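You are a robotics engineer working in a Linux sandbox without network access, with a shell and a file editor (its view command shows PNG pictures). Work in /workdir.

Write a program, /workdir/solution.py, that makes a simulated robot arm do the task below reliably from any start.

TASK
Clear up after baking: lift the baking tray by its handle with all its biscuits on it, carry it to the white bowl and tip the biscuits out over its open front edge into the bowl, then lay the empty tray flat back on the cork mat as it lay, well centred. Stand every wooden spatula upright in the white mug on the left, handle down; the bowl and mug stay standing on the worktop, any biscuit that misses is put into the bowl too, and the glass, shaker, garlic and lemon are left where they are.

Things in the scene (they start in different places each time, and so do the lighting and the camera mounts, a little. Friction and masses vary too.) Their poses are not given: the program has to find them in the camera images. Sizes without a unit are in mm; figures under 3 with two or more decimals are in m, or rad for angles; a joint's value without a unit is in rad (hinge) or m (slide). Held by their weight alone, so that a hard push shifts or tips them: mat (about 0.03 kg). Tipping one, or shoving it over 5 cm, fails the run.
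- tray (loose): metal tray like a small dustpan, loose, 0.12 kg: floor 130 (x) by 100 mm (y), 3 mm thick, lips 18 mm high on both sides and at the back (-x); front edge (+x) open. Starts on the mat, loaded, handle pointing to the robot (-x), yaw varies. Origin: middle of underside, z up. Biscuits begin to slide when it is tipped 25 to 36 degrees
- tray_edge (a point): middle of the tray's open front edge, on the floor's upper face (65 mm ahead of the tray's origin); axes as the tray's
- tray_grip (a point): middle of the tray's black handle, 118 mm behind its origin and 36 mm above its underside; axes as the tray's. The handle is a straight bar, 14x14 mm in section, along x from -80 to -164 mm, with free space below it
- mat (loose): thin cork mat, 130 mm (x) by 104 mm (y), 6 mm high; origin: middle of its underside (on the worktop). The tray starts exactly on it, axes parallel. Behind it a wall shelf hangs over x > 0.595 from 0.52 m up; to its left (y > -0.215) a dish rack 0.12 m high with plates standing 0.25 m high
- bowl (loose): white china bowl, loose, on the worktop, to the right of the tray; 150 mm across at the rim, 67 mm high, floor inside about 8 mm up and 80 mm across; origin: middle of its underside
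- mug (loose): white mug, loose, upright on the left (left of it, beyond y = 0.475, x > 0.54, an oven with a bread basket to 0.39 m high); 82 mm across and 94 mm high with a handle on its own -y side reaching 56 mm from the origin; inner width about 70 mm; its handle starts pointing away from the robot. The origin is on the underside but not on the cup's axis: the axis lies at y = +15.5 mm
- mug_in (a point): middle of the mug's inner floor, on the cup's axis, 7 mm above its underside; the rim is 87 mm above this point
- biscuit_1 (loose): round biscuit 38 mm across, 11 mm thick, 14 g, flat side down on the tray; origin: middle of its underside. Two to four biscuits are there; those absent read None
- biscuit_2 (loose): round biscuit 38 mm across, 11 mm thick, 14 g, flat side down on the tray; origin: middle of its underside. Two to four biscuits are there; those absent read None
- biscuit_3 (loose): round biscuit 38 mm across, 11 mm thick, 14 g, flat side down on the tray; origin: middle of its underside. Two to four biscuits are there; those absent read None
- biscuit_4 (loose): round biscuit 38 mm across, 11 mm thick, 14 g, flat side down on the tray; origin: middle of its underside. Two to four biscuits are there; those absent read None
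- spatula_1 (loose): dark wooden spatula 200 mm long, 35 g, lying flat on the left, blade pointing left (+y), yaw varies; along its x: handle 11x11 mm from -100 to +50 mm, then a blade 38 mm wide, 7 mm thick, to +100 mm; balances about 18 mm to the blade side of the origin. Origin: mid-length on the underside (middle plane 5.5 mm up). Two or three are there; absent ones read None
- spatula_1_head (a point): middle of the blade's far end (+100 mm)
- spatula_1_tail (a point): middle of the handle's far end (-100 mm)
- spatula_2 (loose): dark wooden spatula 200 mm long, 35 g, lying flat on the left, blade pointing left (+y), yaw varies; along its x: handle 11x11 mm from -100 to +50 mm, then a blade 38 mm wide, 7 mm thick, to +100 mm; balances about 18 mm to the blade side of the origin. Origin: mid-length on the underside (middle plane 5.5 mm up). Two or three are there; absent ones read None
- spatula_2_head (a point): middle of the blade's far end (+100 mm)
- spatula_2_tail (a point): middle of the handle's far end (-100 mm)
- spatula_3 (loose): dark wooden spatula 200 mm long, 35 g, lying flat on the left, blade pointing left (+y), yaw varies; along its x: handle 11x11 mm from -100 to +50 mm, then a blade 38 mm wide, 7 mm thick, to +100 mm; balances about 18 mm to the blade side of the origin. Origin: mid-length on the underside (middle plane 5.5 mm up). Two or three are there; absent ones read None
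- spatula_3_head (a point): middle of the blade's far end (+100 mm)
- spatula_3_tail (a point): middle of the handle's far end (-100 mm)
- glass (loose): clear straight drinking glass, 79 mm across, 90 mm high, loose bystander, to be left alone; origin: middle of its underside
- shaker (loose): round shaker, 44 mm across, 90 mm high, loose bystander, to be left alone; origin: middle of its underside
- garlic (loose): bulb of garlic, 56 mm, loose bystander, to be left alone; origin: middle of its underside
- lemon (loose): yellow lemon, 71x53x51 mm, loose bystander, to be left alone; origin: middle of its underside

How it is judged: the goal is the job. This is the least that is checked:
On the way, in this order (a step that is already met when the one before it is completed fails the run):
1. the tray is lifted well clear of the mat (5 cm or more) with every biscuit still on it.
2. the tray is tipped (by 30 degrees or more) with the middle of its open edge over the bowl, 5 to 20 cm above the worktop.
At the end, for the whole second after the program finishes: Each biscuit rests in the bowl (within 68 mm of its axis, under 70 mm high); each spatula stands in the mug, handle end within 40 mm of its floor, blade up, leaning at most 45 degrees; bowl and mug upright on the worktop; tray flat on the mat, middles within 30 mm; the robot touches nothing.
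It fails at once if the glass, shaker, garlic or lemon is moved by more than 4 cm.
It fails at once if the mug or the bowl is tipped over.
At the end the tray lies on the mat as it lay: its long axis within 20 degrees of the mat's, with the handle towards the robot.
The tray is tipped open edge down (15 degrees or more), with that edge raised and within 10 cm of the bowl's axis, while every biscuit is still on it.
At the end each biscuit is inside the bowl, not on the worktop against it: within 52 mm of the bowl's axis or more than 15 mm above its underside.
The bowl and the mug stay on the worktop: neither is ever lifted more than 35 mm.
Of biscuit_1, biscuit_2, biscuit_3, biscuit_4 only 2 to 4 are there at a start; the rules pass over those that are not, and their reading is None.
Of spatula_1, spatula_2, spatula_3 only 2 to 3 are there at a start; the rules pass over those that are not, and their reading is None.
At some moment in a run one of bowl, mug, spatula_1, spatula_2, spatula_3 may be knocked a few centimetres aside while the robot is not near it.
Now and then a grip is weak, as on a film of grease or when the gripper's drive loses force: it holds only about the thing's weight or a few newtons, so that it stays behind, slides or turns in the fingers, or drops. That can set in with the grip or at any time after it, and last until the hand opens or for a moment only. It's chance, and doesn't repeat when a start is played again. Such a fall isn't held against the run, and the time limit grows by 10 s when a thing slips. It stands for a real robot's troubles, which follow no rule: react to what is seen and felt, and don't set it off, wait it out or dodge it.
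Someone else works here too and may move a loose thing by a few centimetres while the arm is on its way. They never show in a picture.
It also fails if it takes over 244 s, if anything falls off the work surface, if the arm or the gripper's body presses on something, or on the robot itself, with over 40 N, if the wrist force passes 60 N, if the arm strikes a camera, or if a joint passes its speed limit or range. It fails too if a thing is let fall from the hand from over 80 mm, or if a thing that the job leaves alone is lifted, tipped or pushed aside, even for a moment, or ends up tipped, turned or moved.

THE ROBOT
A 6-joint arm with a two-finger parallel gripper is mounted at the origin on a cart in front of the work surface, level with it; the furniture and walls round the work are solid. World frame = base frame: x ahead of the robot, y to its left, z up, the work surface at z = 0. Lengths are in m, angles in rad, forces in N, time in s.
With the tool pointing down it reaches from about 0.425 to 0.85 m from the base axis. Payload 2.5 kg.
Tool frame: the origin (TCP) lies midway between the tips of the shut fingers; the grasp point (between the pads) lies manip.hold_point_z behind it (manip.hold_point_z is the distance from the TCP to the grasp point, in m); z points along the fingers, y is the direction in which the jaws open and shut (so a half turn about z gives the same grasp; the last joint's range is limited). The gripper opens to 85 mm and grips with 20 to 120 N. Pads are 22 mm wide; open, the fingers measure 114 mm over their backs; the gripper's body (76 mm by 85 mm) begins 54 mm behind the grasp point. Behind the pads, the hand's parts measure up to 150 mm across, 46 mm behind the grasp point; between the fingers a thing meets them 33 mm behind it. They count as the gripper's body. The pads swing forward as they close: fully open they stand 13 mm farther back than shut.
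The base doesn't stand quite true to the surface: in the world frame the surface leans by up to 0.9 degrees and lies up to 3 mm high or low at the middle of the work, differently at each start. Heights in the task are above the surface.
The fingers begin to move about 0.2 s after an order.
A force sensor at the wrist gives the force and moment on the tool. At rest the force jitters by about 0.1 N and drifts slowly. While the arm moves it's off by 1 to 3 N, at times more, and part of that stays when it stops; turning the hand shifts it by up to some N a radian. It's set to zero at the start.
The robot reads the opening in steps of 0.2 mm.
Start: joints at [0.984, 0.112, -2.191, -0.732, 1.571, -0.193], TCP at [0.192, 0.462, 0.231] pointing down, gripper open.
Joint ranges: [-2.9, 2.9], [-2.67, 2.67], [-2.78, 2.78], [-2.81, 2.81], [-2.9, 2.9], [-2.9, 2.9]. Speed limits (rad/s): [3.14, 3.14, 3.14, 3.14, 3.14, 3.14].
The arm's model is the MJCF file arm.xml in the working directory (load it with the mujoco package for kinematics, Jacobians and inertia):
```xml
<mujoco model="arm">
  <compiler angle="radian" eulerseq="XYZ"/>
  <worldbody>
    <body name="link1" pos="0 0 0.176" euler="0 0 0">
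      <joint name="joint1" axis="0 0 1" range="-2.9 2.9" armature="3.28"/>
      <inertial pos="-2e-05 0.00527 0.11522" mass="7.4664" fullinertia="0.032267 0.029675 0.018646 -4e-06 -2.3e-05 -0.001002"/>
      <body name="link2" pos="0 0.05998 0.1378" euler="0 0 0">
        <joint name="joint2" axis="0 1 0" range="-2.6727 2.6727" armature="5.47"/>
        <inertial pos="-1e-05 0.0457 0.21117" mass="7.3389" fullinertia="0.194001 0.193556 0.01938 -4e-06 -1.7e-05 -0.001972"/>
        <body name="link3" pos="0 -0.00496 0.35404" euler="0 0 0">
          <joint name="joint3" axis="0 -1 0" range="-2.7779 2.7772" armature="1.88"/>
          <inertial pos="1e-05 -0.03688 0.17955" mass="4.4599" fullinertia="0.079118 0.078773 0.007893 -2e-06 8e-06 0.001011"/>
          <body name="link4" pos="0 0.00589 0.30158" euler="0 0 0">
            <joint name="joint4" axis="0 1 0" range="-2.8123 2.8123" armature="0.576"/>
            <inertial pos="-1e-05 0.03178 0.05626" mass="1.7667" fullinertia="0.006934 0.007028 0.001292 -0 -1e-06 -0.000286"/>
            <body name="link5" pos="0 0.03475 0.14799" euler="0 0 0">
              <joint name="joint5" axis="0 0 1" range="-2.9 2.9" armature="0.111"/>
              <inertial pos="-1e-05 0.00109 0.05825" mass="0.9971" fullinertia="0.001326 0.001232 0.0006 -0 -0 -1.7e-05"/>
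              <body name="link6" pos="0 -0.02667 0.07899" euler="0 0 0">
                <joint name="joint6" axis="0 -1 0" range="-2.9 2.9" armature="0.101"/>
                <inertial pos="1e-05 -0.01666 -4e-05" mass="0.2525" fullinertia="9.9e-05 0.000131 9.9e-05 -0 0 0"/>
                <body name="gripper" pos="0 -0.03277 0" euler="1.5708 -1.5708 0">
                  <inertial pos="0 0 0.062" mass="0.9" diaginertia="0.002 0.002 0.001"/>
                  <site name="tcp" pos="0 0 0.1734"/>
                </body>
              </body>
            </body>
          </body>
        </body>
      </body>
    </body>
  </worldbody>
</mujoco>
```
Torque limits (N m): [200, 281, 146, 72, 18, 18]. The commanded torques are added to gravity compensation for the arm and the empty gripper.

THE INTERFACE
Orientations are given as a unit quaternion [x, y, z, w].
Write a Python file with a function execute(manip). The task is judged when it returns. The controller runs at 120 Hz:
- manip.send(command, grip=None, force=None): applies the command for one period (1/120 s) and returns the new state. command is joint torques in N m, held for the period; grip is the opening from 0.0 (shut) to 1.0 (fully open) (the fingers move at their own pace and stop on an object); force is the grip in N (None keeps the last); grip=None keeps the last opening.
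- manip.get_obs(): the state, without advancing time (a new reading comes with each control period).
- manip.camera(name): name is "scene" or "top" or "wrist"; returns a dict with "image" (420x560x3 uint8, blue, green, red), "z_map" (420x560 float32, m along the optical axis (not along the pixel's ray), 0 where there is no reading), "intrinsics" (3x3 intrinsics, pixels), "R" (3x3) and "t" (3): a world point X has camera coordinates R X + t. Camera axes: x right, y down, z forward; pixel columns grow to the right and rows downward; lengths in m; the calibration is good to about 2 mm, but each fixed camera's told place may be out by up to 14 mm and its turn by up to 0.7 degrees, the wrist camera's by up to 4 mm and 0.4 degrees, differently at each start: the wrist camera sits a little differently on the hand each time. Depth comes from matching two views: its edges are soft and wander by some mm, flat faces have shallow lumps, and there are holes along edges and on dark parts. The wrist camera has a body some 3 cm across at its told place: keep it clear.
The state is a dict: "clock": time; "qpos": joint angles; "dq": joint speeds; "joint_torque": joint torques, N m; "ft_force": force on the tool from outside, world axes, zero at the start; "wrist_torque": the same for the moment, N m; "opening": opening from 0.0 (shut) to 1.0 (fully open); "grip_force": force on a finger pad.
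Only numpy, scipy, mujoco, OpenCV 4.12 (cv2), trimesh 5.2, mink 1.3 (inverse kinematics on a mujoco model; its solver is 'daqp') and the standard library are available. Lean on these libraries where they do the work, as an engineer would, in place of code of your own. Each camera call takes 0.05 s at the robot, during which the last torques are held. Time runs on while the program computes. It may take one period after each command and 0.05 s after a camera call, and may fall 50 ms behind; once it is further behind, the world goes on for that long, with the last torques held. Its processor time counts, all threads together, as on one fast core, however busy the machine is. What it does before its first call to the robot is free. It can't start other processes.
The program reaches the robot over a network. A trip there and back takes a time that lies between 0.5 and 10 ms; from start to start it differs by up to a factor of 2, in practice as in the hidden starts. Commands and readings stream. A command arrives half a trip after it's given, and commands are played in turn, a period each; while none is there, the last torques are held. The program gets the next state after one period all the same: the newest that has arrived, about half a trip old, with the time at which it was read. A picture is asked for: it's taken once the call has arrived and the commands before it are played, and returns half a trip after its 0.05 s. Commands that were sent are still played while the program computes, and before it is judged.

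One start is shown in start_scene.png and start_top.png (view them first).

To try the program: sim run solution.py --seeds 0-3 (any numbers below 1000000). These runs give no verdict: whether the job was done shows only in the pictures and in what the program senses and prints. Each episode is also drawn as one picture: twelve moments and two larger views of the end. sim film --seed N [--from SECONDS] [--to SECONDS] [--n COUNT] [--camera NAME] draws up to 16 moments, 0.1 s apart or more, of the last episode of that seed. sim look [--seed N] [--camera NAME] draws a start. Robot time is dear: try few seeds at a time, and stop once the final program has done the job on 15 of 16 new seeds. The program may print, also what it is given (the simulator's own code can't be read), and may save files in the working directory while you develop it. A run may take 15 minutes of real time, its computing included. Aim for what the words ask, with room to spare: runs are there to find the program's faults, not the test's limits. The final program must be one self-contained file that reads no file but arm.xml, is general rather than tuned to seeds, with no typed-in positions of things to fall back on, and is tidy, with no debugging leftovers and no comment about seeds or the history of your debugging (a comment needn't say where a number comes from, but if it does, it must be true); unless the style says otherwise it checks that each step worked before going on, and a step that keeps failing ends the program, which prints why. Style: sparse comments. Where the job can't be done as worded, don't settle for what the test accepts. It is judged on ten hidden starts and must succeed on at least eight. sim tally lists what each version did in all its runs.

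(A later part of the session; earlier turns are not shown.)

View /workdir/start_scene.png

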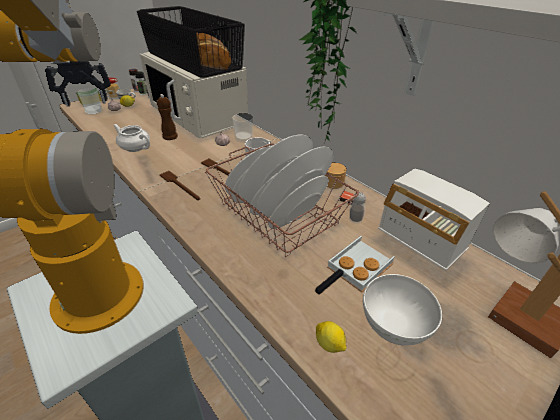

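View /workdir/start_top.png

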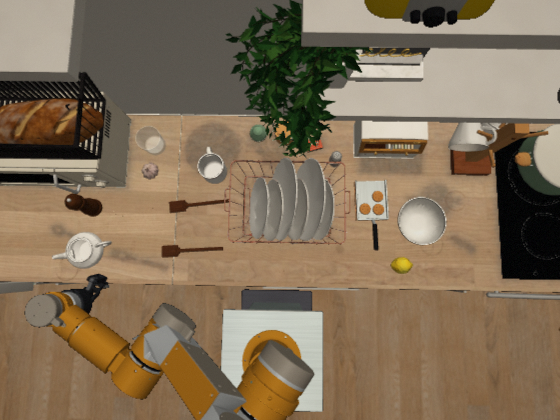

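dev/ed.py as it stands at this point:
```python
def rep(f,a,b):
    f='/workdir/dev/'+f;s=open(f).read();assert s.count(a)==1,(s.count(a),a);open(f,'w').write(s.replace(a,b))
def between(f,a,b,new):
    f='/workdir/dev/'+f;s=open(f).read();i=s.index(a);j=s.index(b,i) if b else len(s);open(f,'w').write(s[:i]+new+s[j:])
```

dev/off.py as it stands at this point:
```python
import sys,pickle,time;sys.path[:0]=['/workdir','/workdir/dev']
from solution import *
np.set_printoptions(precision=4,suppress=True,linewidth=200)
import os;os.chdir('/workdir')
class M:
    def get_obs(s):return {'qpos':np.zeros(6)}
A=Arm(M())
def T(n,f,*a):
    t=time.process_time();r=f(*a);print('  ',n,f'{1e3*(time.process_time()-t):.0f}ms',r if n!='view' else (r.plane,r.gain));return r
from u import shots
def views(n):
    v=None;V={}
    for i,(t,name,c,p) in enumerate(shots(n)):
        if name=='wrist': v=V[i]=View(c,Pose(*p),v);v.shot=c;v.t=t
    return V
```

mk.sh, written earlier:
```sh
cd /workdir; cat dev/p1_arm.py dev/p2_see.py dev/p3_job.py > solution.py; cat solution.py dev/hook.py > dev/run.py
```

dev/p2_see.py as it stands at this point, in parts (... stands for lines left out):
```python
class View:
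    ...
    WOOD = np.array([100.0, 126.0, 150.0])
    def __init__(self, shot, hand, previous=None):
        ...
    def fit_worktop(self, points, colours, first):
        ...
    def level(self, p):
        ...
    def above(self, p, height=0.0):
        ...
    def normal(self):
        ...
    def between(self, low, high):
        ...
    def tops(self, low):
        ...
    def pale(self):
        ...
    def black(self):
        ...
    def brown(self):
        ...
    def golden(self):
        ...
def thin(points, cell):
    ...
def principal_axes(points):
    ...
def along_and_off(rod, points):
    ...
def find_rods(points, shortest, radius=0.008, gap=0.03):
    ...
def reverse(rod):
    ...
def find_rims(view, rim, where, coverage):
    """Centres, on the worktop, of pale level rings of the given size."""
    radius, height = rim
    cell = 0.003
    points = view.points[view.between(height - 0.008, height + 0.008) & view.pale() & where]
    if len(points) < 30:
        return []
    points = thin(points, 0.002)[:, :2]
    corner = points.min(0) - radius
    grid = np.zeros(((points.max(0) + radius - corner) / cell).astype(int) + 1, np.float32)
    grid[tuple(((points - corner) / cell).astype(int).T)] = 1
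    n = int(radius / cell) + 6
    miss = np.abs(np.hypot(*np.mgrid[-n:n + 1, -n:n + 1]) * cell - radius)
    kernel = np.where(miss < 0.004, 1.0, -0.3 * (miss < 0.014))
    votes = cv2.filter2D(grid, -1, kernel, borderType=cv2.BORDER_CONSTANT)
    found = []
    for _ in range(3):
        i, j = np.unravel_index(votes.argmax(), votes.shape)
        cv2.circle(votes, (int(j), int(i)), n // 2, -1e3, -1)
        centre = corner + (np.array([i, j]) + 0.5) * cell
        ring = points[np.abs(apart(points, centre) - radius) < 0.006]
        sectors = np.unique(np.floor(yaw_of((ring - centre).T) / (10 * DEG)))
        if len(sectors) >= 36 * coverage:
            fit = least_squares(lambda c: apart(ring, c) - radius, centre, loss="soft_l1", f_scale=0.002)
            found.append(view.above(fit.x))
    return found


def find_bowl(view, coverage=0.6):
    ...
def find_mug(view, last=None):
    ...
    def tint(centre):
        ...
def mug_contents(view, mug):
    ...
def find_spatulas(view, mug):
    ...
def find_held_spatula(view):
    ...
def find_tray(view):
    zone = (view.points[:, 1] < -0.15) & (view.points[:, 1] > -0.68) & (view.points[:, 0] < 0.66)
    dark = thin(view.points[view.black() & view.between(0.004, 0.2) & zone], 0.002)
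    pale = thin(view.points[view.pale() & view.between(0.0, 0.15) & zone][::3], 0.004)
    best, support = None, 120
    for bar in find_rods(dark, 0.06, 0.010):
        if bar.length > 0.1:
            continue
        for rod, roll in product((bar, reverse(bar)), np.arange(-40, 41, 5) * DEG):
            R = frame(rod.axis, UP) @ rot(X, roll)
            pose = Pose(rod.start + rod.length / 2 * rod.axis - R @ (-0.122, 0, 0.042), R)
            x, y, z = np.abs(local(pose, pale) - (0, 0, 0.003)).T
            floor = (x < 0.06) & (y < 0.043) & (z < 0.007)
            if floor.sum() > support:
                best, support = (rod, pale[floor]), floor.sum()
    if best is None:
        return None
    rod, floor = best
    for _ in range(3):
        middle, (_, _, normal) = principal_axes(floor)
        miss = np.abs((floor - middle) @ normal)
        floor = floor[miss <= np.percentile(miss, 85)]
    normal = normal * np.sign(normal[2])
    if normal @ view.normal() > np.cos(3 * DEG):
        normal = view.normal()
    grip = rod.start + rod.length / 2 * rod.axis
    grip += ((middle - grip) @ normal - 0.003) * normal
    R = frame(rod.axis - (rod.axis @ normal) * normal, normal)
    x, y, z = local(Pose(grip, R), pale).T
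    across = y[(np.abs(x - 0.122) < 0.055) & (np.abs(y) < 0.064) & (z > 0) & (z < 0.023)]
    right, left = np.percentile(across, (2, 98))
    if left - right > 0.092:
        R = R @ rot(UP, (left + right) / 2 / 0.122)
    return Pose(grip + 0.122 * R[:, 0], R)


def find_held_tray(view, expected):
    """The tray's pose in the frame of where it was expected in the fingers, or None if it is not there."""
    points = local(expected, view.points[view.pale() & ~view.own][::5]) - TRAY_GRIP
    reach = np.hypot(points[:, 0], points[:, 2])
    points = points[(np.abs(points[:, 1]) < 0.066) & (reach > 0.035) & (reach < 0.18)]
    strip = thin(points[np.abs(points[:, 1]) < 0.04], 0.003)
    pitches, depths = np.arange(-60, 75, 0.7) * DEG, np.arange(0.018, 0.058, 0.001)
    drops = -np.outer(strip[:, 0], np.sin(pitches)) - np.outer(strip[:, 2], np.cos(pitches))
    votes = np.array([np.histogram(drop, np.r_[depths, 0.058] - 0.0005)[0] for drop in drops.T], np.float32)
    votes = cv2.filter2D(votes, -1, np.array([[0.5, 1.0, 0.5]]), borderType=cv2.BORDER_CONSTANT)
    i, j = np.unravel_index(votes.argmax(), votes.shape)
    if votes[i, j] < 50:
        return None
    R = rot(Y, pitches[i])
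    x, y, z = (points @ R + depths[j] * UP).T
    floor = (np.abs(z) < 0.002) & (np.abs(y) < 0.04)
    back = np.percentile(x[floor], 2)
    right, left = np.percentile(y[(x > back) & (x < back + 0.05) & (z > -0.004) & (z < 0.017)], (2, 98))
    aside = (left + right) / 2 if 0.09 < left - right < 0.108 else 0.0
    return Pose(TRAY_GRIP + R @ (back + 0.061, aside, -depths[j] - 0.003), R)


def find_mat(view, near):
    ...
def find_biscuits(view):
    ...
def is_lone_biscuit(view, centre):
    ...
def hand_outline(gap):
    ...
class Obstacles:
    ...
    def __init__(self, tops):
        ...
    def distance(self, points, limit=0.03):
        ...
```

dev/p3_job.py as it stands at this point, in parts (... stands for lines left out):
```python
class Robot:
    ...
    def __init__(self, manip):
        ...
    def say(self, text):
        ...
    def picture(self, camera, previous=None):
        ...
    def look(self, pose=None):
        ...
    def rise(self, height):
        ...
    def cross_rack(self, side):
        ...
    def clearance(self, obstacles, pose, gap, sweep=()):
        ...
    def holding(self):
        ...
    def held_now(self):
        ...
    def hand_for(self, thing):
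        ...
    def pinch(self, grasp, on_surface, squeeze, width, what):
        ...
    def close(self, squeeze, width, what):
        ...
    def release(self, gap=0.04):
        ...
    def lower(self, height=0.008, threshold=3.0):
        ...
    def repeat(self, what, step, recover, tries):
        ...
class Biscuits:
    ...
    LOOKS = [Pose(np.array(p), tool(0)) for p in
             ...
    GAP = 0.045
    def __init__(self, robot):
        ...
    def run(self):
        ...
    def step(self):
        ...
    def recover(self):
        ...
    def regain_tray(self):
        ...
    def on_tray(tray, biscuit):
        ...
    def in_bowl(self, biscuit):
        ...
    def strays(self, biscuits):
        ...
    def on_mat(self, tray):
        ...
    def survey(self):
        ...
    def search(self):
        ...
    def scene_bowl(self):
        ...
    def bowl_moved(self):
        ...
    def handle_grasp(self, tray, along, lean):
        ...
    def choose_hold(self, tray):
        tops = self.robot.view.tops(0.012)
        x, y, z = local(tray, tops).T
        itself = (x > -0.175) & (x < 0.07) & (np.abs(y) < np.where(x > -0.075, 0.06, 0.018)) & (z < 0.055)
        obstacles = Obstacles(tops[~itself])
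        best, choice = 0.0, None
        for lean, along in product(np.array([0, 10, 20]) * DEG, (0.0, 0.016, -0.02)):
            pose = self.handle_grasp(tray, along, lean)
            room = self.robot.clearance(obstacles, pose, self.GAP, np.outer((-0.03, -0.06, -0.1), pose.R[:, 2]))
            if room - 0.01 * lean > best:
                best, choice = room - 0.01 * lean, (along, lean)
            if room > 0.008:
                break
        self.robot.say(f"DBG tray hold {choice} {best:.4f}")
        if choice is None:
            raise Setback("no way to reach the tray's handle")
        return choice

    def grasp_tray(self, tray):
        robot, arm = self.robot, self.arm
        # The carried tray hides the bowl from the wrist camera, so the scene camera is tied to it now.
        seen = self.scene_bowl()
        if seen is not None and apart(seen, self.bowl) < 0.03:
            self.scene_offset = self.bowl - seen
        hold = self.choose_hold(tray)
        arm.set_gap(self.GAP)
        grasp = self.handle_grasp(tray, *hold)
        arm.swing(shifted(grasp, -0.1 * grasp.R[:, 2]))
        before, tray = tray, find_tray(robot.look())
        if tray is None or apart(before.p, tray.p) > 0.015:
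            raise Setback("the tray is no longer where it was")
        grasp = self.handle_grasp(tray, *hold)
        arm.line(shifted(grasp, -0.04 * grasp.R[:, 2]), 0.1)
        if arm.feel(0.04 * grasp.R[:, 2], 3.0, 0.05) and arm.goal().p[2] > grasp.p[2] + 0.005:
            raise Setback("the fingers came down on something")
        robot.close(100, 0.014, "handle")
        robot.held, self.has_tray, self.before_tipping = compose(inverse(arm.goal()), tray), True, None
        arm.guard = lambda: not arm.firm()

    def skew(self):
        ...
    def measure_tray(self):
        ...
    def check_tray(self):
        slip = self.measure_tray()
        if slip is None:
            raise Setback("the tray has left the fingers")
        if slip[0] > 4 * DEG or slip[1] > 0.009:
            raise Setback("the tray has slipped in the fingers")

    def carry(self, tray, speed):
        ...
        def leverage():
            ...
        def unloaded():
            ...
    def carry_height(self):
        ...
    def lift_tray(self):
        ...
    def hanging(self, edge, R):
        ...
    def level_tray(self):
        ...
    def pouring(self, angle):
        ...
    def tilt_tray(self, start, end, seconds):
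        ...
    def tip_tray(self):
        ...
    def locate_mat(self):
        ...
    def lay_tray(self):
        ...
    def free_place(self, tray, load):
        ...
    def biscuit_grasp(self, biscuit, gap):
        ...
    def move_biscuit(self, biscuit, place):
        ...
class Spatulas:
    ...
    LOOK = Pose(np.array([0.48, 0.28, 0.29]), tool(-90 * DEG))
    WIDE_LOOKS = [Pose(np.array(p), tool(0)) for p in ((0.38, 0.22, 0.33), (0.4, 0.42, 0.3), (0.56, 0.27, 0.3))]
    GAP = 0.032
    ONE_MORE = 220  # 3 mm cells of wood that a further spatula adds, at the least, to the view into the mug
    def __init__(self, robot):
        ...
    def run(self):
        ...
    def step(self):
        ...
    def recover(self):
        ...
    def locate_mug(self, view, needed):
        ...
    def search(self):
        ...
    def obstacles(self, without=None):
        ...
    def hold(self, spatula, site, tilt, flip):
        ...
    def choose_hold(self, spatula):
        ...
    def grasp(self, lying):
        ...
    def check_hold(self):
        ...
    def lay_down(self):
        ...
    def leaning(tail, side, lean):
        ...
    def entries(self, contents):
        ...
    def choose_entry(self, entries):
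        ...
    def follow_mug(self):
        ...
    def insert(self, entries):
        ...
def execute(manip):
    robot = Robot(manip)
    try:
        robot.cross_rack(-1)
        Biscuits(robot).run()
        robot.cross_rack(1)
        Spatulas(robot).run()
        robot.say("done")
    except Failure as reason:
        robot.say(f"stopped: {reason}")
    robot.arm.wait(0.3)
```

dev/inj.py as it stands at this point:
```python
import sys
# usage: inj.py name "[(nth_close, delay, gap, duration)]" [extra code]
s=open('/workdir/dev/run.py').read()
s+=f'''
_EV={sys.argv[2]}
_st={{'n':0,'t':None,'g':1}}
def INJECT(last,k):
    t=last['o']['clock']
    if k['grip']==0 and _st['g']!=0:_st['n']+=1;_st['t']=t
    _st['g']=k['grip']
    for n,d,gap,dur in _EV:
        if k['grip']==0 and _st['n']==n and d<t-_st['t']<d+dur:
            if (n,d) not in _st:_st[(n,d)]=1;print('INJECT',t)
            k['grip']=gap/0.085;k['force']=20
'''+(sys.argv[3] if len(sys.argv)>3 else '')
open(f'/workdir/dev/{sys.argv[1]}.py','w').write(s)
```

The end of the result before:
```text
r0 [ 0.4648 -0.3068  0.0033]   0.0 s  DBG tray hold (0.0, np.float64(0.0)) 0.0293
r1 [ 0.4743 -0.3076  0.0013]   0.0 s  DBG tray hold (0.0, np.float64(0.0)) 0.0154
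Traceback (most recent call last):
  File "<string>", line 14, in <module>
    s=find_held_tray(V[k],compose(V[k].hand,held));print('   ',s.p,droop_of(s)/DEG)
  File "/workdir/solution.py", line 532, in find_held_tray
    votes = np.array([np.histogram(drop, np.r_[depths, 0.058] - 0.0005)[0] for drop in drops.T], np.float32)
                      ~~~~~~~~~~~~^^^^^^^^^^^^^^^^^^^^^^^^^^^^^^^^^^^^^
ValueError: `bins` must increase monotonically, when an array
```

```bash
cd /workdir/dev; python - <<'E'
from ed import *
rep('p2_see.py',"np.arange(0.018, 0.058, 0.001)","np.arange(18, 58) * 0.001")
rep('p2_see.py',"np.histogram(drop, np.r_[depths, 0.058] - 0.0005)[0]","np.histogram(drop, 40, (0.0175, 0.0575))[0]")
E
sh mk.sh; cat > t2.py <<'E'
from off import *
class Q:
  hold_point_z=.0187
  def get_obs(s):return {'qpos':np.zeros(6),'clock':0}
R=Robot(Q());R.arm.wait=lambda s:0;B=Biscuits(R)
for n,i in (('r0',0),('r1',0),('r2',0),(0,0),(1,0),(2,0),(3,0),(3,9),(3,12),(4,0),(5,0)):
  V=views(n);R.view=V[i];t=find_tray(V[i]);print(n,t.p,end='')
  try:B.choose_hold(t)
  except Exception as e:print(e)
  if i==0 and n in (0,2,3,5,'r1'):
    h=B.handle_grasp(find_tray(V[2]),0,0);held=compose(inverse(h),find_tray(V[2]))
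    for k in (3,4,7,8):
      s=find_held_tray(V[k],compose(V[k].hand,held));print('   ',s.p+s.R@TRAY_GRIP-TRAY_GRIP,droop_of(s)/DEG)
T('h',find_held_tray,V[k],compose(V[k].hand,held))
E
python t2.py
```

```text
r0 [ 0.4648 -0.3068  0.0033]   0.0 s  DBG tray hold (0.0, np.float64(0.0)) 0.0293
r1 [ 0.4743 -0.3076  0.0013]   0.0 s  DBG tray hold (0.0, np.float64(0.0)) 0.0154
    [ 0.0022  0.0002 -0.001 ] 0.20000000000024443
    [ 0.0022  0.0003 -0.001 ] 0.20000000000024443
    [ 0.0021  0.0002 -0.001 ] 0.20000000000024443
    [ 0.003 -0.    -0.001] 0.9000000000002474
r2 [ 0.5014 -0.3065  0.0089]   0.0 s  DBG tray hold (0.0, np.float64(0.0)) 0.0137
0 [ 0.4744 -0.3079  0.0016]   0.0 s  DBG tray hold (0.0, np.float64(0.0)) 0.0170
    [ 0.0026  0.0002 -0.0022] 3.7000000000002586
    [ 0.003  -0.0001 -0.0012] 4.400000000000262
    [ 0.003   0.0001 -0.0012] 4.400000000000262
    [ 0.0043 -0.     -0.0004] 5.800000000000266
1 [ 0.5273 -0.3021  0.0093]   0.0 s  DBG tray hold (0.0, np.float64(0.0)) 0.0095
2 [ 0.4925 -0.29    0.0067]   0.0 s  DBG tray hold (0.0, np.float64(0.0)) 0.0208
    [ 0.004   0.003  -0.0001] 1.60000000000025
    [ 0.0042  0.0029 -0.0001] 1.60000000000025
    [ 0.0039  0.003  -0.0001] 1.60000000000025
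    [ 0.0046  0.0037 -0.0021] 0.9000000000002474
3 [ 0.4967 -0.3061  0.0124]   0.0 s  DBG tray hold (0.0, np.float64(0.0)) 0.0210
    [ 0.0035  0.0001 -0.0011] 0.9000000000002474
    [ 0.0038 -0.0004 -0.0001] 1.60000000000025
    [ 0.003  -0.0003 -0.001 ] 0.20000000000024443
    [ 0.003  -0.0003 -0.001 ] 0.20000000000024443
3 [ 0.3868 -0.3804  0.0682]   0.0 s  DBG tray hold (0.016, np.float64(0.0)) 0.0163
3 [ 0.3765 -0.3286  0.0399]   0.0 s  DBG tray hold (0.0, np.float64(0.17453292519943295)) 0.0002
4 [ 0.519  -0.2973 -0.0009]   0.0 s  DBG tray hold (0.0, np.float64(0.0)) 0.0129
5 [ 0.503  -0.2934  0.0056]   0.0 s  DBG tray hold (0.0, np.float64(0.0)) 0.0107
    [ 0.0034  0.0018 -0.001 ] 0.20000000000024443
    [ 0.0032  0.0017 -0.001 ] 0.20000000000024443
    [ 0.0033  0.0014 -0.001 ] 0.20000000000024443
    [ 0.0046  0.0022 -0.0011] 0.9000000000002474
   h 11ms Pose(p=array([ 0.004 ,  0.0022, -0.0028]), R=array([[ 0.9999,  0.    ,  0.0157],
       [ 0.    ,  1.    ,  0.    ],
       [-0.0157,  0.    ,  0.9999]]))
```

```bash
cd /workdir/dev; python - <<'E'
from ed import *
between('p2_see.py',"    points = points[(np.abs(points[:, 1]) < 0.066)","    i, j = np.unravel",'''    strip = thin(points[(np.abs(points[:, 1]) < 0.04) & (reach > 0.062) & (reach < 0.18)], 0.003)
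    points = points[(np.abs(points[:, 1]) < 0.066) & (reach > 0.035) & (reach < 0.18)]
    pitches, depths = np.arange(-60, 75, 0.7) * DEG, np.arange(18, 58) * 0.001
    drops = -np.outer(strip[:, 0], np.sin(pitches)) - np.outer(strip[:, 2], np.cos(pitches))
    votes = np.column_stack([np.maximum(0, 1 - np.abs(drops - depth) / 0.0015).sum(0) for depth in depths])
''')
rep('p2_see.py',"back + 0.061","back + 0.058")
rep('p2_see.py',"if votes[i, j] < 50:","if votes[i, j] < 35:")
rep('p3_job.py',"np.array([0, 10, 20]) * DEG, (0.0, 0.016, -0.02))","np.array([0, 9, 18, 27]) * DEG, (0.0, 0.016, -0.018, -0.034))")
E
sh mk.sh; python t2.py
```

```text
r0 [ 0.4648 -0.3068  0.0033]   0.0 s  DBG tray hold (0.0, np.float64(0.0)) 0.0293
r1 [ 0.4743 -0.3076  0.0013]   0.0 s  DBG tray hold (0.0, np.float64(0.0)) 0.0154
    [-0.0008  0.0002 -0.001 ] 0.20000000000024443
    [-0.0008  0.0003 -0.001 ] 0.20000000000024443
    [-0.0009  0.0002 -0.001 ] 0.20000000000024443
    [ 0.0003 -0.0001 -0.    ] 1.60000000000025
r2 [ 0.5014 -0.3065  0.0089]   0.0 s  DBG tray hold (0.0, np.float64(0.0)) 0.0137
0 [ 0.4744 -0.3079  0.0016]   0.0 s  DBG tray hold (0.0, np.float64(0.0)) 0.0170
    [-0.0004  0.0002 -0.002 ] 3.7000000000002586
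    [-0.0005 -0.0001 -0.002 ] 3.7000000000002586
    [-0.0005  0.0001 -0.002 ] 3.7000000000002586
    [ 0.0013 -0.     -0.0001] 5.800000000000266
1 [ 0.5273 -0.3021  0.0093]   0.0 s  DBG tray hold (0.0, np.float64(0.0)) 0.0095
2 [ 0.4925 -0.29    0.0067]   0.0 s  DBG tray hold (0.0, np.float64(0.0)) 0.0208
    [ 0.0008  0.0028 -0.001 ] 0.9000000000002474
    [ 0.0009  0.0028 -0.001 ] 0.9000000000002474
    [ 0.0001  0.0028 -0.001 ] 0.20000000000024443
    [ 0.0012  0.0037 -0.003 ] 0.20000000000024443
3 [ 0.4967 -0.3061  0.0124]   0.0 s  DBG tray hold (0.0, np.float64(0.0)) 0.0210
    [ 0.0005  0.0001 -0.001 ] 0.9000000000002474
    [ 0.0004 -0.0003 -0.001 ] 0.9000000000002474
    [ 0.     -0.0003 -0.001 ] 0.20000000000024443
    [-0.     -0.0003 -0.001 ] 0.20000000000024443
3 [ 0.3868 -0.3804  0.0682]   0.0 s  DBG tray hold (0.016, np.float64(0.0)) 0.0163
3 [ 0.3765 -0.3286  0.0399]   0.0 s  DBG tray hold (0.0, np.float64(0.15707963267948966)) 0.0011
4 [ 0.519  -0.2973 -0.0009]   0.0 s  DBG tray hold (0.0, np.float64(0.0)) 0.0129
5 [ 0.503  -0.2934  0.0056]   0.0 s  DBG tray hold (0.0, np.float64(0.0)) 0.0107
    [ 0.0004  0.0018 -0.001 ] 0.20000000000024443
    [ 0.0002  0.0017 -0.001 ] 0.20000000000024443
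    [ 0.0003  0.0014 -0.001 ] 0.20000000000024443
    [ 0.0016  0.0022 -0.001 ] 0.9000000000002474
   h 19ms Pose(p=array([ 0.001 ,  0.0022, -0.0027]), R=array([[ 0.9999,  0.    ,  0.0157],
       [ 0.    ,  1.    ,  0.    ],
       [-0.0157,  0.    ,  0.9999]]))
```

```bash
cd /workdir/dev; python - <<'E'
from ed import *
rep('p2_see.py',"best, support = (rod, pale[floor]), floor.sum()","best, support = (rod, pale[floor], R[:, 2]), floor.sum()")
rep('p2_see.py',"""    rod, floor = best
    for _ in range(3):
        middle, (_, _, normal) = principal_axes(floor)
        miss = np.abs((floor - middle) @ normal)
        floor = floor[miss <= np.percentile(miss, 85)]
    normal = normal * np.sign(normal[2])
""","""    rod, floor, normal = best
    for _ in range(4):
        # The handle, carried down to the floor's level, steadies the fit of a floor hidden by biscuits.
        handle = rod.start + np.outer(np.linspace(0, rod.length, 40), rod.axis) - 0.039 * normal
        middle, (_, _, normal) = principal_axes(np.vstack([floor, handle]))
        normal = normal * np.sign(normal[2])
        miss = np.abs((floor - middle) @ normal)
        floor = floor[miss <= np.percentile(miss, 85)]
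""")
E
sh mk.sh; python -c "
from off import *
for n in ('r0','r1','r2',0,1,2,3,4,5):
  V=views(n)
  for i,v in V.items():
    if i<16 and v.hand.p[1]<0 and v.hand.p[2]>.11 and v.hand.R[2,2]<-.99:
      t=find_tray(v)
      print(n,i,t and (t.p,round(t.p[2]-v.level(t.p),4),round(yaw_of(t.R[:,0])/DEG,1),round(np.arccos(min(1,t.R[:,2]@v.normal()))/DEG,1)))
"|sed 's/np.float64//g'; python t2.py | sed -n 8,13p
```

```text
r0 0 (array([ 0.4648, -0.3068,  0.003 ]), (0.006), (2.4), (0.0))
r0 4 (array([ 0.4645, -0.3058,  0.0031]), (0.0061), (2.5), (0.0))
r0 14 (array([ 0.4665, -0.3037,  0.0029]), (0.0058), (3.6), (0.0))
r1 0 (array([ 0.4743, -0.3076,  0.001 ]), (0.006), (-4.7), (0.0))
r1 2 (array([ 0.4737, -0.3082,  0.0012]), (0.006), (-5.3), (0.0))
r1 11 (array([ 0.4767, -0.3066,  0.0009]), (0.0059), (-3.4), (0.0))
r1 12 None
r1 13 None
r1 14 (array([ 0.4777, -0.3071,  0.0008]), (0.0058), (-3.7), (0.0))
r1 15 None
r2 0 (array([ 0.5014, -0.3065,  0.0086]), (0.0061), (-5.2), (0.0))
r2 2 (array([ 0.5004, -0.3087,  0.0082]), (0.0064), (-6.4), (0.0))
r2 11 (array([ 0.5029, -0.3045,  0.0084]), (0.0057), (-4.0), (0.0))
r2 12 (array([ 0.51  , -0.3054,  0.009 ]), (0.0058), (-3.3), (0.0))
r2 13 None
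r2 14 (array([ 0.5036, -0.3036,  0.0084]), (0.0058), (-3.9), (0.0))
r2 15 (array([ 0.507 , -0.3058,  0.009 ]), (0.0058), (-4.3), (0.0))
0 0 (array([ 0.4744, -0.3079,  0.0012]), (0.0063), (-4.8), (0.0))
0 2 (array([ 0.4736, -0.3082,  0.0011]), (0.0059), (-5.3), (0.0))
0 11 (array([ 0.4758, -0.3081,  0.0009]), (0.0059), (-4.3), (0.0))
0 12 None
0 13 (array([ 0.4791, -0.3107,  0.0004]), (0.0059), (-4.4), (0.0))
0 14 (array([ 0.4772, -0.3093,  0.0009]), (0.0059), (-4.5), (0.0))
1 0 (array([ 0.5273, -0.3021,  0.0092]), (0.0058), (-4.5), (0.0))
1 2 (array([ 0.5264, -0.3031,  0.0082]), (0.0062), (-5.5), (0.0))
1 4 (array([ 0.5263, -0.3006,  0.0093]), (0.0059), (-4.2), (0.0))
1 6 (array([ 0.5262, -0.302 ,  0.0083]), (0.0062), (-5.4), (0.0))
1 15 (array([ 0.5273, -0.3016,  0.0091]), (0.0058), (-3.6), (0.0))
2 0 (array([ 0.4925, -0.29  ,  0.0065]), (0.006), (7.6), (0.0))
2 2 (array([ 0.4914, -0.2925,  0.0065]), (0.0062), (6.2), (0.0))
2 11 (array([ 0.4949, -0.2871,  0.0064]), (0.0059), (9.1), (0.0))
2 12 (array([ 0.4951, -0.2873,  0.0064]), (0.0057), (10.2), (0.0))
2 13 (array([ 0.4963, -0.2946,  0.0065]), (0.0061), (6.5), (0.0))
2 14 (array([ 0.4955, -0.2875,  0.0063]), (0.0059), (8.4), (0.0))
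3 0 (array([ 0.4967, -0.3061,  0.0121]), (0.0058), (-0.5), (0.0))
3 2 (array([ 0.4957, -0.3078,  0.0114]), (0.006), (-1.7), (0.0))
3 9 (array([ 0.387 , -0.3811,  0.0681]), (0.0608), (-76.0), (32.0))
3 11 (array([ 0.3878, -0.3811,  0.068 ]), (0.0617), (-73.8), (32.1))
3 12 (array([ 0.3765, -0.3294,  0.0402]), (0.0325), (-76.3), (21.8))
3 14 (array([ 0.3775, -0.3274,  0.0405]), (0.034), (-73.2), (22.2))
3 15 (array([ 0.3757, -0.3295,  0.0418]), (0.0341), (-75.3), (22.4))
4 0 (array([ 0.519 , -0.2973, -0.0013]), (0.006), (-1.9), (0.0))
4 2 (array([ 0.5162, -0.2991, -0.0009]), (0.0061), (-3.1), (0.0))
4 4 (array([ 0.5185, -0.2975, -0.0014]), (0.006), (-1.8), (0.0))
4 6 (array([ 0.5164, -0.2998, -0.0004]), (0.0067), (-3.4), (0.0))
4 15 (array([ 0.5207, -0.2959, -0.0015]), (0.0059), (-0.9), (0.0))
5 0 (array([ 0.503 , -0.2934,  0.0055]), (0.006), (-2.2), (0.0))
5 2 (array([ 0.5013, -0.2946,  0.005 ]), (0.006), (-3.5), (0.0))
5 9 (array([ 0.4113, -0.3769,  0.0589]), (0.0605), (-78.0), (32.5))
5 11 (array([ 0.4167, -0.3797,  0.0596]), (0.0621), (-75.9), (32.2))
0 [ 0.4744 -0.3079  0.0012]   0.0 s  DBG tray hold (0.0, np.float64(0.0)) 0.0168
    [-0.0004  0.0002 -0.002 ] 3.7000000000002586
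    [-0.0005 -0.0001 -0.002 ] 3.7000000000002586
    [-0.0005  0.0001 -0.002 ] 3.7000000000002586
    [ 0.0013 -0.     -0.0001] 5.800000000000266
1 [ 0.5273 -0.3021  0.0092]   0.0 s  DBG tray hold (0.0, np.float64(0.0)) 0.0094
```

```bash
cd /workdir/dev; python -c "
import numpy as np;np.set_printoptions(precision=3,suppress=True,linewidth=200)
L=np.load('../data/R0/log.npy')
c=[0,13,14,15,16,17,18,19,20,21]
print(L[(L[:,0]>7)&(L[:,0]<9)][::12][:,c])"
python - <<'E'
from ed import *
rep('p3_job.py',"""        grasp = self.handle_grasp(tray, *hold)
        arm.line(shifted(grasp, -0.04""","""        if before is self.mat:
            self.mat = tray
        grasp = self.handle_grasp(tray, *hold)
        arm.line(shifted(grasp, -0.04""")
rep('p3_job.py',"if slip[0] > 4 * DEG","if slip[0] > 5 * DEG")
E
sh mk.sh; sed -i "s/k\['force'\]=20/pass/" inj.py
cat >> inj.py <<'E'
E
python inj.py ia "[(1,2.15,0.01382,99)]"; python inj.py ib "[(1,3.7,0.01382,99)]"; python inj.py ic "[(1,6.0,0.01382,99)]";  python inj.py id "[(1,3.0,0.01382,99)]"
for f in ia ib ic id; do sed -i 's/^        robot.cross_rack(1)$/        return/' $f.py; done; cd ..
(sim run dev/ia.py --seeds 8 > /tmp/a.txt 2>&1 & sim run dev/ib.py --seeds 6 > /tmp/b.txt 2>&1 & sim run dev/ic.py --seeds 7 > /tmp/c.txt 2>&1 & sim run dev/id.py --seeds 9 > /tmp/d.txt 2>&1; wait); cat /tmp/[abcd].txt | grep -v "DBG bowl\|refined" | sed 's/np.float64//g'
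```

```text
[[ 7.008 -0.046 -0.056  0.1   -0.014  0.021  0.     0.53   0.     0.   ]
 [ 7.108 -0.081 -0.183  0.278 -0.023  0.012 -0.006  0.53   0.     0.   ]
 [ 7.208 -0.078 -0.209  0.145 -0.014  0.011 -0.002  0.388  0.     0.   ]
 [ 7.308 -0.092 -0.08   0.234 -0.013  0.009 -0.001  0.212  0.     0.   ]
 [ 7.408 -1.337  0.07   3.049  0.056  0.176 -0.011  0.144 97.437  0.   ]
 [ 7.508 -1.107  0.144  2.79   0.068  0.166 -0.004  0.144 97.446  0.   ]
 [ 7.608  0.559 -0.473  0.345 -0.059 -0.046 -0.01   0.144 97.192  0.   ]
 [ 7.708  0.141 -0.325 -1.834  0.021 -0.031  0.009  0.152 51.099  0.   ]
 [ 7.808 -0.379 -0.409 -0.944  0.015 -0.012 -0.009  0.152 49.897  0.   ]
 [ 7.908 -0.567 -0.544 -1.363 -0.01   0.193 -0.006  0.141 97.444  0.   ]
 [ 8.008  0.003 -0.209 -1.342 -0.007  0.161 -0.     0.141 97.458  0.   ]
 [ 8.108  0.038  0.023 -1.735  0.014  0.181  0.005  0.141 97.465  0.   ]
 [ 8.258 -0.086 -0.083 -1.989 -0.003  0.164 -0.001  0.141 97.465  0.   ]
 [ 8.358 -0.281 -0.268 -2.158 -0.019  0.164 -0.009  0.141 97.466  0.   ]
 [ 8.458  0.712 -0.281 -2.714  0.007  0.201  0.004  0.141 97.472  0.   ]
 [ 8.558  0.125 -0.236 -2.924  0.008  0.189  0.003  0.141 97.471  0.   ]
 [ 8.658  0.422  0.08  -2.618  0.009  0.191  0.008  0.141 97.471  0.   ]
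 [ 8.758  0.419  0.067 -2.363  0.01   0.202  0.001  0.141 97.47   0.   ]
 [ 8.858 -0.557 -0.415 -1.616  0.015  0.226 -0.008  0.141 97.469  0.   ]
 [ 8.958 -0.778 -0.297 -1.773  0.017  0.245 -0.003  0.141 97.469  0.   ]]
seed 8: ran (36.78 s, 0.1 s of it while the program computed)
  peaks (forces smoothed over 0.04 s; joint_speed as a share of its limit): {'wrist_N': 4.58, 'joint_speed': 0.7}; upsets: ['bowl was moved 16 mm at 6.0 s', 'spatula_3 knocked at 14.0 s']
  printed:
       4.0 s  2 biscuits on the tray
       4.0 s  DBG mat None None
       4.0 s  DBG tray [0. 0. 0.] [0. 0. 0.] load 2 strays 0 all 2
       4.2 s  DBG tray hold (0.0, (0.0)) 0.0189
       8.6 s  DBG sag 0.9 [0.5 1.8 1. ] 97
    INJECT 9.4417
       9.8 s  DBG sag 3.7 [ 0.6  0.2 -1. ] 5
      10.0 s  the bowl has moved
      10.0 s  setback: the grip gave way
      10.2 s  DBG sag 23.3 [ 3.7 -0.  -3.8] 5
      14.6 s  DBG mat None None
      14.6 s  DBG tray [-0.     0.004 -0.   ] [0. 0. 2.] load 2 strays 0 all 2
      14.8 s  DBG tray hold (0.0, (0.0)) 0.0169
      19.2 s  DBG sag 0.2 [-0.4  1.6  0. ] 97
      20.4 s  DBG sag 0.2 [ 0.3  0.2 -0. ] 97
      22.2 s  DBG sag 0.2 [ 0.1 -0.1 -0. ] 98
      26.8 s  DBG sag 0.9 [0.5 0.3 1. ] 101
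      29.5 s  DBG sag -1.2 [-0.7  0.2 -2. ] 101
      29.5 s  DBG mat [ 0.006  -0.0004 -0.0001] 0.0005812174665578453
      30.9 s  DBG sag 0.2 [ 0.2 -0.1 -0. ] 101
      32.7 s  DBG laid [ 0.      0.     -0.0009]
      35.4 s  DBG mat None None
      35.4 s  DBG tray [ 0.001  0.001 -0.   ] [-0.  0.  1.] load 0 strays 0 all 2
      35.4 s  tray on the mat; 2 of 2 biscuits show in the bowl, none outside
    record 6
seed 8 drawn, picture: /workdir/pics/film_21_8.png
1 run
seed 6: ran (51.14 s, 0.17 s of it while the program computed)
  peaks (forces smoothed over 0.04 s; joint_speed as a share of its limit): {'wrist_N': 13.44, 'joint_speed': 0.7}; upsets: ['bowl knocked at 17.7 s']
  printed:
       4.0 s  3 biscuits on the tray
       4.0 s  DBG mat None None
       4.0 s  DBG tray [0. 0. 0.] [0. 0. 0.] load 3 strays 0 all 3
       4.2 s  DBG tray hold (0.0, (0.0)) 0.0203
       8.6 s  DBG sag 0.2 [-0.9 -0.4 -1. ] 98
       9.8 s  DBG sag 0.2 [ 0.2  0.1 -0. ] 98
    INJECT 10.9417
      11.5 s  DBG sag 8.6 [ 1.2  0.4 -0.2] 5
      11.5 s  setback: the tray has slipped in the fingers
      11.7 s  DBG sag 0.2 [ 0.1 -0.3 -0. ] 5
      12.4 s  DBG sag 3.7 [ 1.   0.  -0.1] 4
      12.4 s  DBG lift test ((0.06457718232379471), (0.0009648706603040297)) skew 12.9
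      14.6 s  DBG sag -48.8 [-3.8 -0.1 -2.9] 5
      15.6 s  DBG sag 2.3 [-5.3  0.   4.2] 97
      15.7 s  DBG unloaded
      15.9 s  DBG sag 0.2 [ 0.3 -0.1 -0. ] 98
      18.4 s  DBG sag 3.7 [-0.5 -0.2 -1. ] 98
      18.4 s  DBG mat None None
      19.6 s  DBG sag 0.2 [ 0.3  0.1 -0. ] 98
      20.5 s  setback: the hand ran into something
      20.7 s  DBG sag 0.2 [-0.3 -2.3  1. ] 101
      21.4 s  DBG sag 0.2 [ 0.1 -0.6 -0. ] 101
      21.4 s  DBG lift test ((0.0034906585039929253), (5.6019961113861424e-05)) skew -29.1
      22.1 s  DBG sag 0.2 [ 0.1  3.  -0. ] 101
      22.1 s  DBG mat None None
      22.6 s  DBG sag 0.2 [ 0.1 -0.1 -0. ] 101
      23.7 s  setback: the hand ran into something
      23.9 s  DBG sag -0.5 [-0.2 -0.2 -0. ] 101
      27.1 s  DBG mat None None
      27.1 s  DBG tray [0.002 0.003 0.015] [-18.  -1.   5.] load 3 strays 0 all 3
      27.4 s  DBG tray hold (0.016, (0.0)) 0.0047
      32.3 s  DBG sag 1.6 [1.2 0.2 2. ] 98
      34.4 s  DBG sag -0.5 [-0.6 -0.4 -1. ] 98
      34.6 s  the bowl has moved
      36.6 s  DBG sag -0.5 [ 0.  0. -1.] 98
      41.4 s  DBG sag 1.6 [ 0.8 -0.1  2. ] 101
      44.1 s  DBG sag -0.5 [-0.6  0.1 -1. ] 101
      44.1 s  DBG mat [-0.      0.      0.0003] 0.0038337278706548636
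      45.4 s  DBG sag -0.5 [-0.2 -0.1 -1. ] 101
      47.2 s  DBG laid [ 0.     -0.     -0.0011]
      49.7 s  DBG mat None None
      49.7 s  DBG tray [0.    0.002 0.001] [ 0. -0.  1.] load 0 strays 0 all 3
      49.7 s  tray on the mat; 3 of 3 biscuits show in the bowl, none outside
    record 8
seed 6 drawn, picture: /workdir/pics/film_20_6.png
1 run
seed 7: ran (38.58 s, 0.1 s of it while the program computed)
  peaks (forces smoothed over 0.04 s; joint_speed as a share of its limit): {'wrist_N': 4.44, 'joint_speed': 0.7}; upsets: ['spatula_1 knocked at 27.1 s']
  printed:
       4.0 s  3 biscuits on the tray
       4.0 s  DBG mat None None
       4.0 s  DBG tray [0. 0. 0.] [0. 0. 0.] load 3 strays 0 all 3
       4.2 s  DBG tray hold (0.0, (0.0)) 0.0107
       8.6 s  DBG sag 0.2 [ 0.4  1.9 -1. ] 97
       9.8 s  DBG sag 5.8 [ 0.5  0.5 -0.1] 98
       9.8 s  setback: the tray has slipped in the fingers
      10.0 s  DBG sag -1.2 [-0.2 -0.4 -2. ] 98
      10.7 s  DBG sag 0.2 [ 0.1  0.2 -0. ] 98
      10.7 s  DBG lift test ((0.0034906585039929253), (0.00010890432856329666)) skew 4.9
      11.8 s  DBG sag 0.2 [ 0.1  0.1 -0. ] 98
      11.8 s  DBG mat None None
      12.2 s  DBG sag 0.2 [0.1 0.1 1. ] 98
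    INJECT 13.2833
      14.0 s  DBG laid [-0.     -0.     -0.0001]
      16.7 s  DBG mat None None
      16.7 s  DBG tray [0.    0.001 0.   ] [-0. -0.  2.] load 3 strays 0 all 3
      16.9 s  DBG tray hold (0.0, (0.0)) 0.0114
      21.3 s  DBG sag 0.2 [ 0.1  1.7 -1. ] 97
      22.5 s  DBG sag 0.2 [ 0.3  0.  -0. ] 97
      24.2 s  DBG sag 0.2 [-0.1 -0.1  1. ] 97
      28.8 s  DBG sag 0.9 [ 0.9  0.5 -0. ] 100
      31.5 s  DBG sag -0.5 [-0.3  0.1 -1. ] 100
      31.5 s  DBG mat [ 0.0041 -0.0017  0.0002] -0.0022946777683695288
      32.8 s  DBG sag 0.2 [ 0.2  0.2 -0. ] 100
      34.6 s  DBG laid [-0.     -0.     -0.0011]
      37.2 s  DBG mat None None
      37.2 s  DBG tray [0.001 0.    0.   ] [-0. -0.  1.] load 0 strays 0 all 3
      37.2 s  tray on the mat; 3 of 3 biscuits show in the bowl, none outside
    record 7
seed 7 drawn, picture: /workdir/pics/film_19_7.png
1 run
seed 9: ran (100.46 s, 0.57 s of it while the program computed)
  peaks (forces smoothed over 0.04 s; joint_speed as a share of its limit): {'wrist_N': 13.37, 'joint_speed': 0.7}; upsets: ['bowl was moved 22 mm at 5.5 s', 'spatula_3 knocked at 35.2 s']
  printed:
       4.0 s  4 biscuits on the tray
       4.0 s  DBG mat None None
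       4.0 s  DBG tray [0. 0. 0.] [0. 0. 0.] load 4 strays 0 all 4
       4.3 s  DBG tray hold (0.0, (0.0)) 0.0300
       8.6 s  DBG sag 0.2 [-1.2 -0.6 -1. ] 97
       9.8 s  DBG sag 0.2 [ 0.4  0.1 -0. ] 97
      10.0 s  the bowl has moved
    INJECT 10.2833
      10.8 s  setback: the grip gave way
      11.1 s  DBG sag 29.6 [ 4.4 -0.2 -3.7] 6
      15.5 s  DBG mat [ 0.002  -0.0001 -0.001 ] -0.002213273434474457
      15.5 s  DBG tray [-0.053 -0.085 -0.003] [  3.  -0. -51.] load 3 strays 1 all 4
      17.1 s  DBG biscuit [ 0.543 -0.428  0.016] room 0.0029
      21.5 s  DBG touch [ 0.0011 -0.0007  0.0072]
      23.0 s  setback: the fingers missed the biscuit
      26.4 s  DBG mat [ 0.002  -0.0001 -0.0009] -0.002140760604919829
      26.4 s  DBG tray [-0.051 -0.082 -0.002] [  5.  -3. -50.] load 2 strays 2 all 4
      28.1 s  DBG biscuit [ 0.51  -0.458  0.016] room 0.0030
      31.3 s  DBG touch [ 0.0004 -0.0011  0.0103]
      32.9 s  setback: the fingers missed the biscuit
      35.1 s  DBG mat [ 0.002  -0.0001 -0.001 ] -0.002234626329515323
      35.1 s  DBG tray [-0.05  -0.082 -0.002] [  5.  -3. -49.] load 2 strays 2 all 4
      36.8 s  DBG biscuit [ 0.511 -0.459  0.016] room 0.0036
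      41.4 s  DBG touch [ 0.001  -0.0007  0.0072]
      42.9 s  setback: the fingers missed the biscuit
      46.5 s  DBG mat [ 0.002  -0.0001 -0.0009] -0.002166966492597513
      46.5 s  DBG tray [-0.049 -0.082 -0.002] [  5.  -3. -49.] load 2 strays 2 all 4
      48.2 s  DBG biscuit [ 0.519 -0.472  0.012] room 0.0084
      52.9 s  DBG touch [ 0.0005 -0.0003 -0.0003]
      61.0 s  DBG mat [ 0.002  -0.0001 -0.0009] -0.002196502877927928
      61.0 s  DBG tray [-0.05  -0.082 -0.002] [  5.  -3. -48.] load 3 strays 1 all 4
      62.0 s  DBG biscuit [ 0.553 -0.439  0.011] room 0.0120
      66.1 s  DBG touch [ 0.0004 -0.0004 -0.0045]
      74.3 s  DBG mat [ 0.002  -0.0001 -0.0009] -0.002201957565279156
      74.3 s  DBG tray [-0.05  -0.081 -0.002] [  5.  -3. -48.] load 4 strays 0 all 4
      74.6 s  DBG tray hold (0.0, (0.0)) 0.0300
      78.9 s  DBG sag 0.9 [-0.5 -0.4  1. ] 97
      80.8 s  DBG sag 0.2 [ 0.1 -0.2 -0. ] 98
      82.9 s  DBG sag 0.2 [ 0.   0.3 -0. ] 97
      87.6 s  DBG sag 0.2 [ 0.6 -0.2 -1. ] 100
      90.3 s  DBG sag 0.2 [ 0.  -0.1 -0. ] 100
      90.3 s  DBG mat [ 0.      0.     -0.0012] -0.0042217192285835346
      91.7 s  DBG sag 0.2 [ 0.1  0.1 -0. ] 100
      93.6 s  DBG laid [ 0.      0.     -0.0014]
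      96.1 s  DBG mat None None
      96.1 s  DBG tray [ 0.001  0.    -0.001] [-0. -0.  1.] load 0 strays 0 all 3
      99.0 s  tray on the mat; 3 of 4 biscuits show in the bowl, none outside
    record 9
seed 9 drawn, picture: /workdir/pics/film_18_9.png
1 run
```

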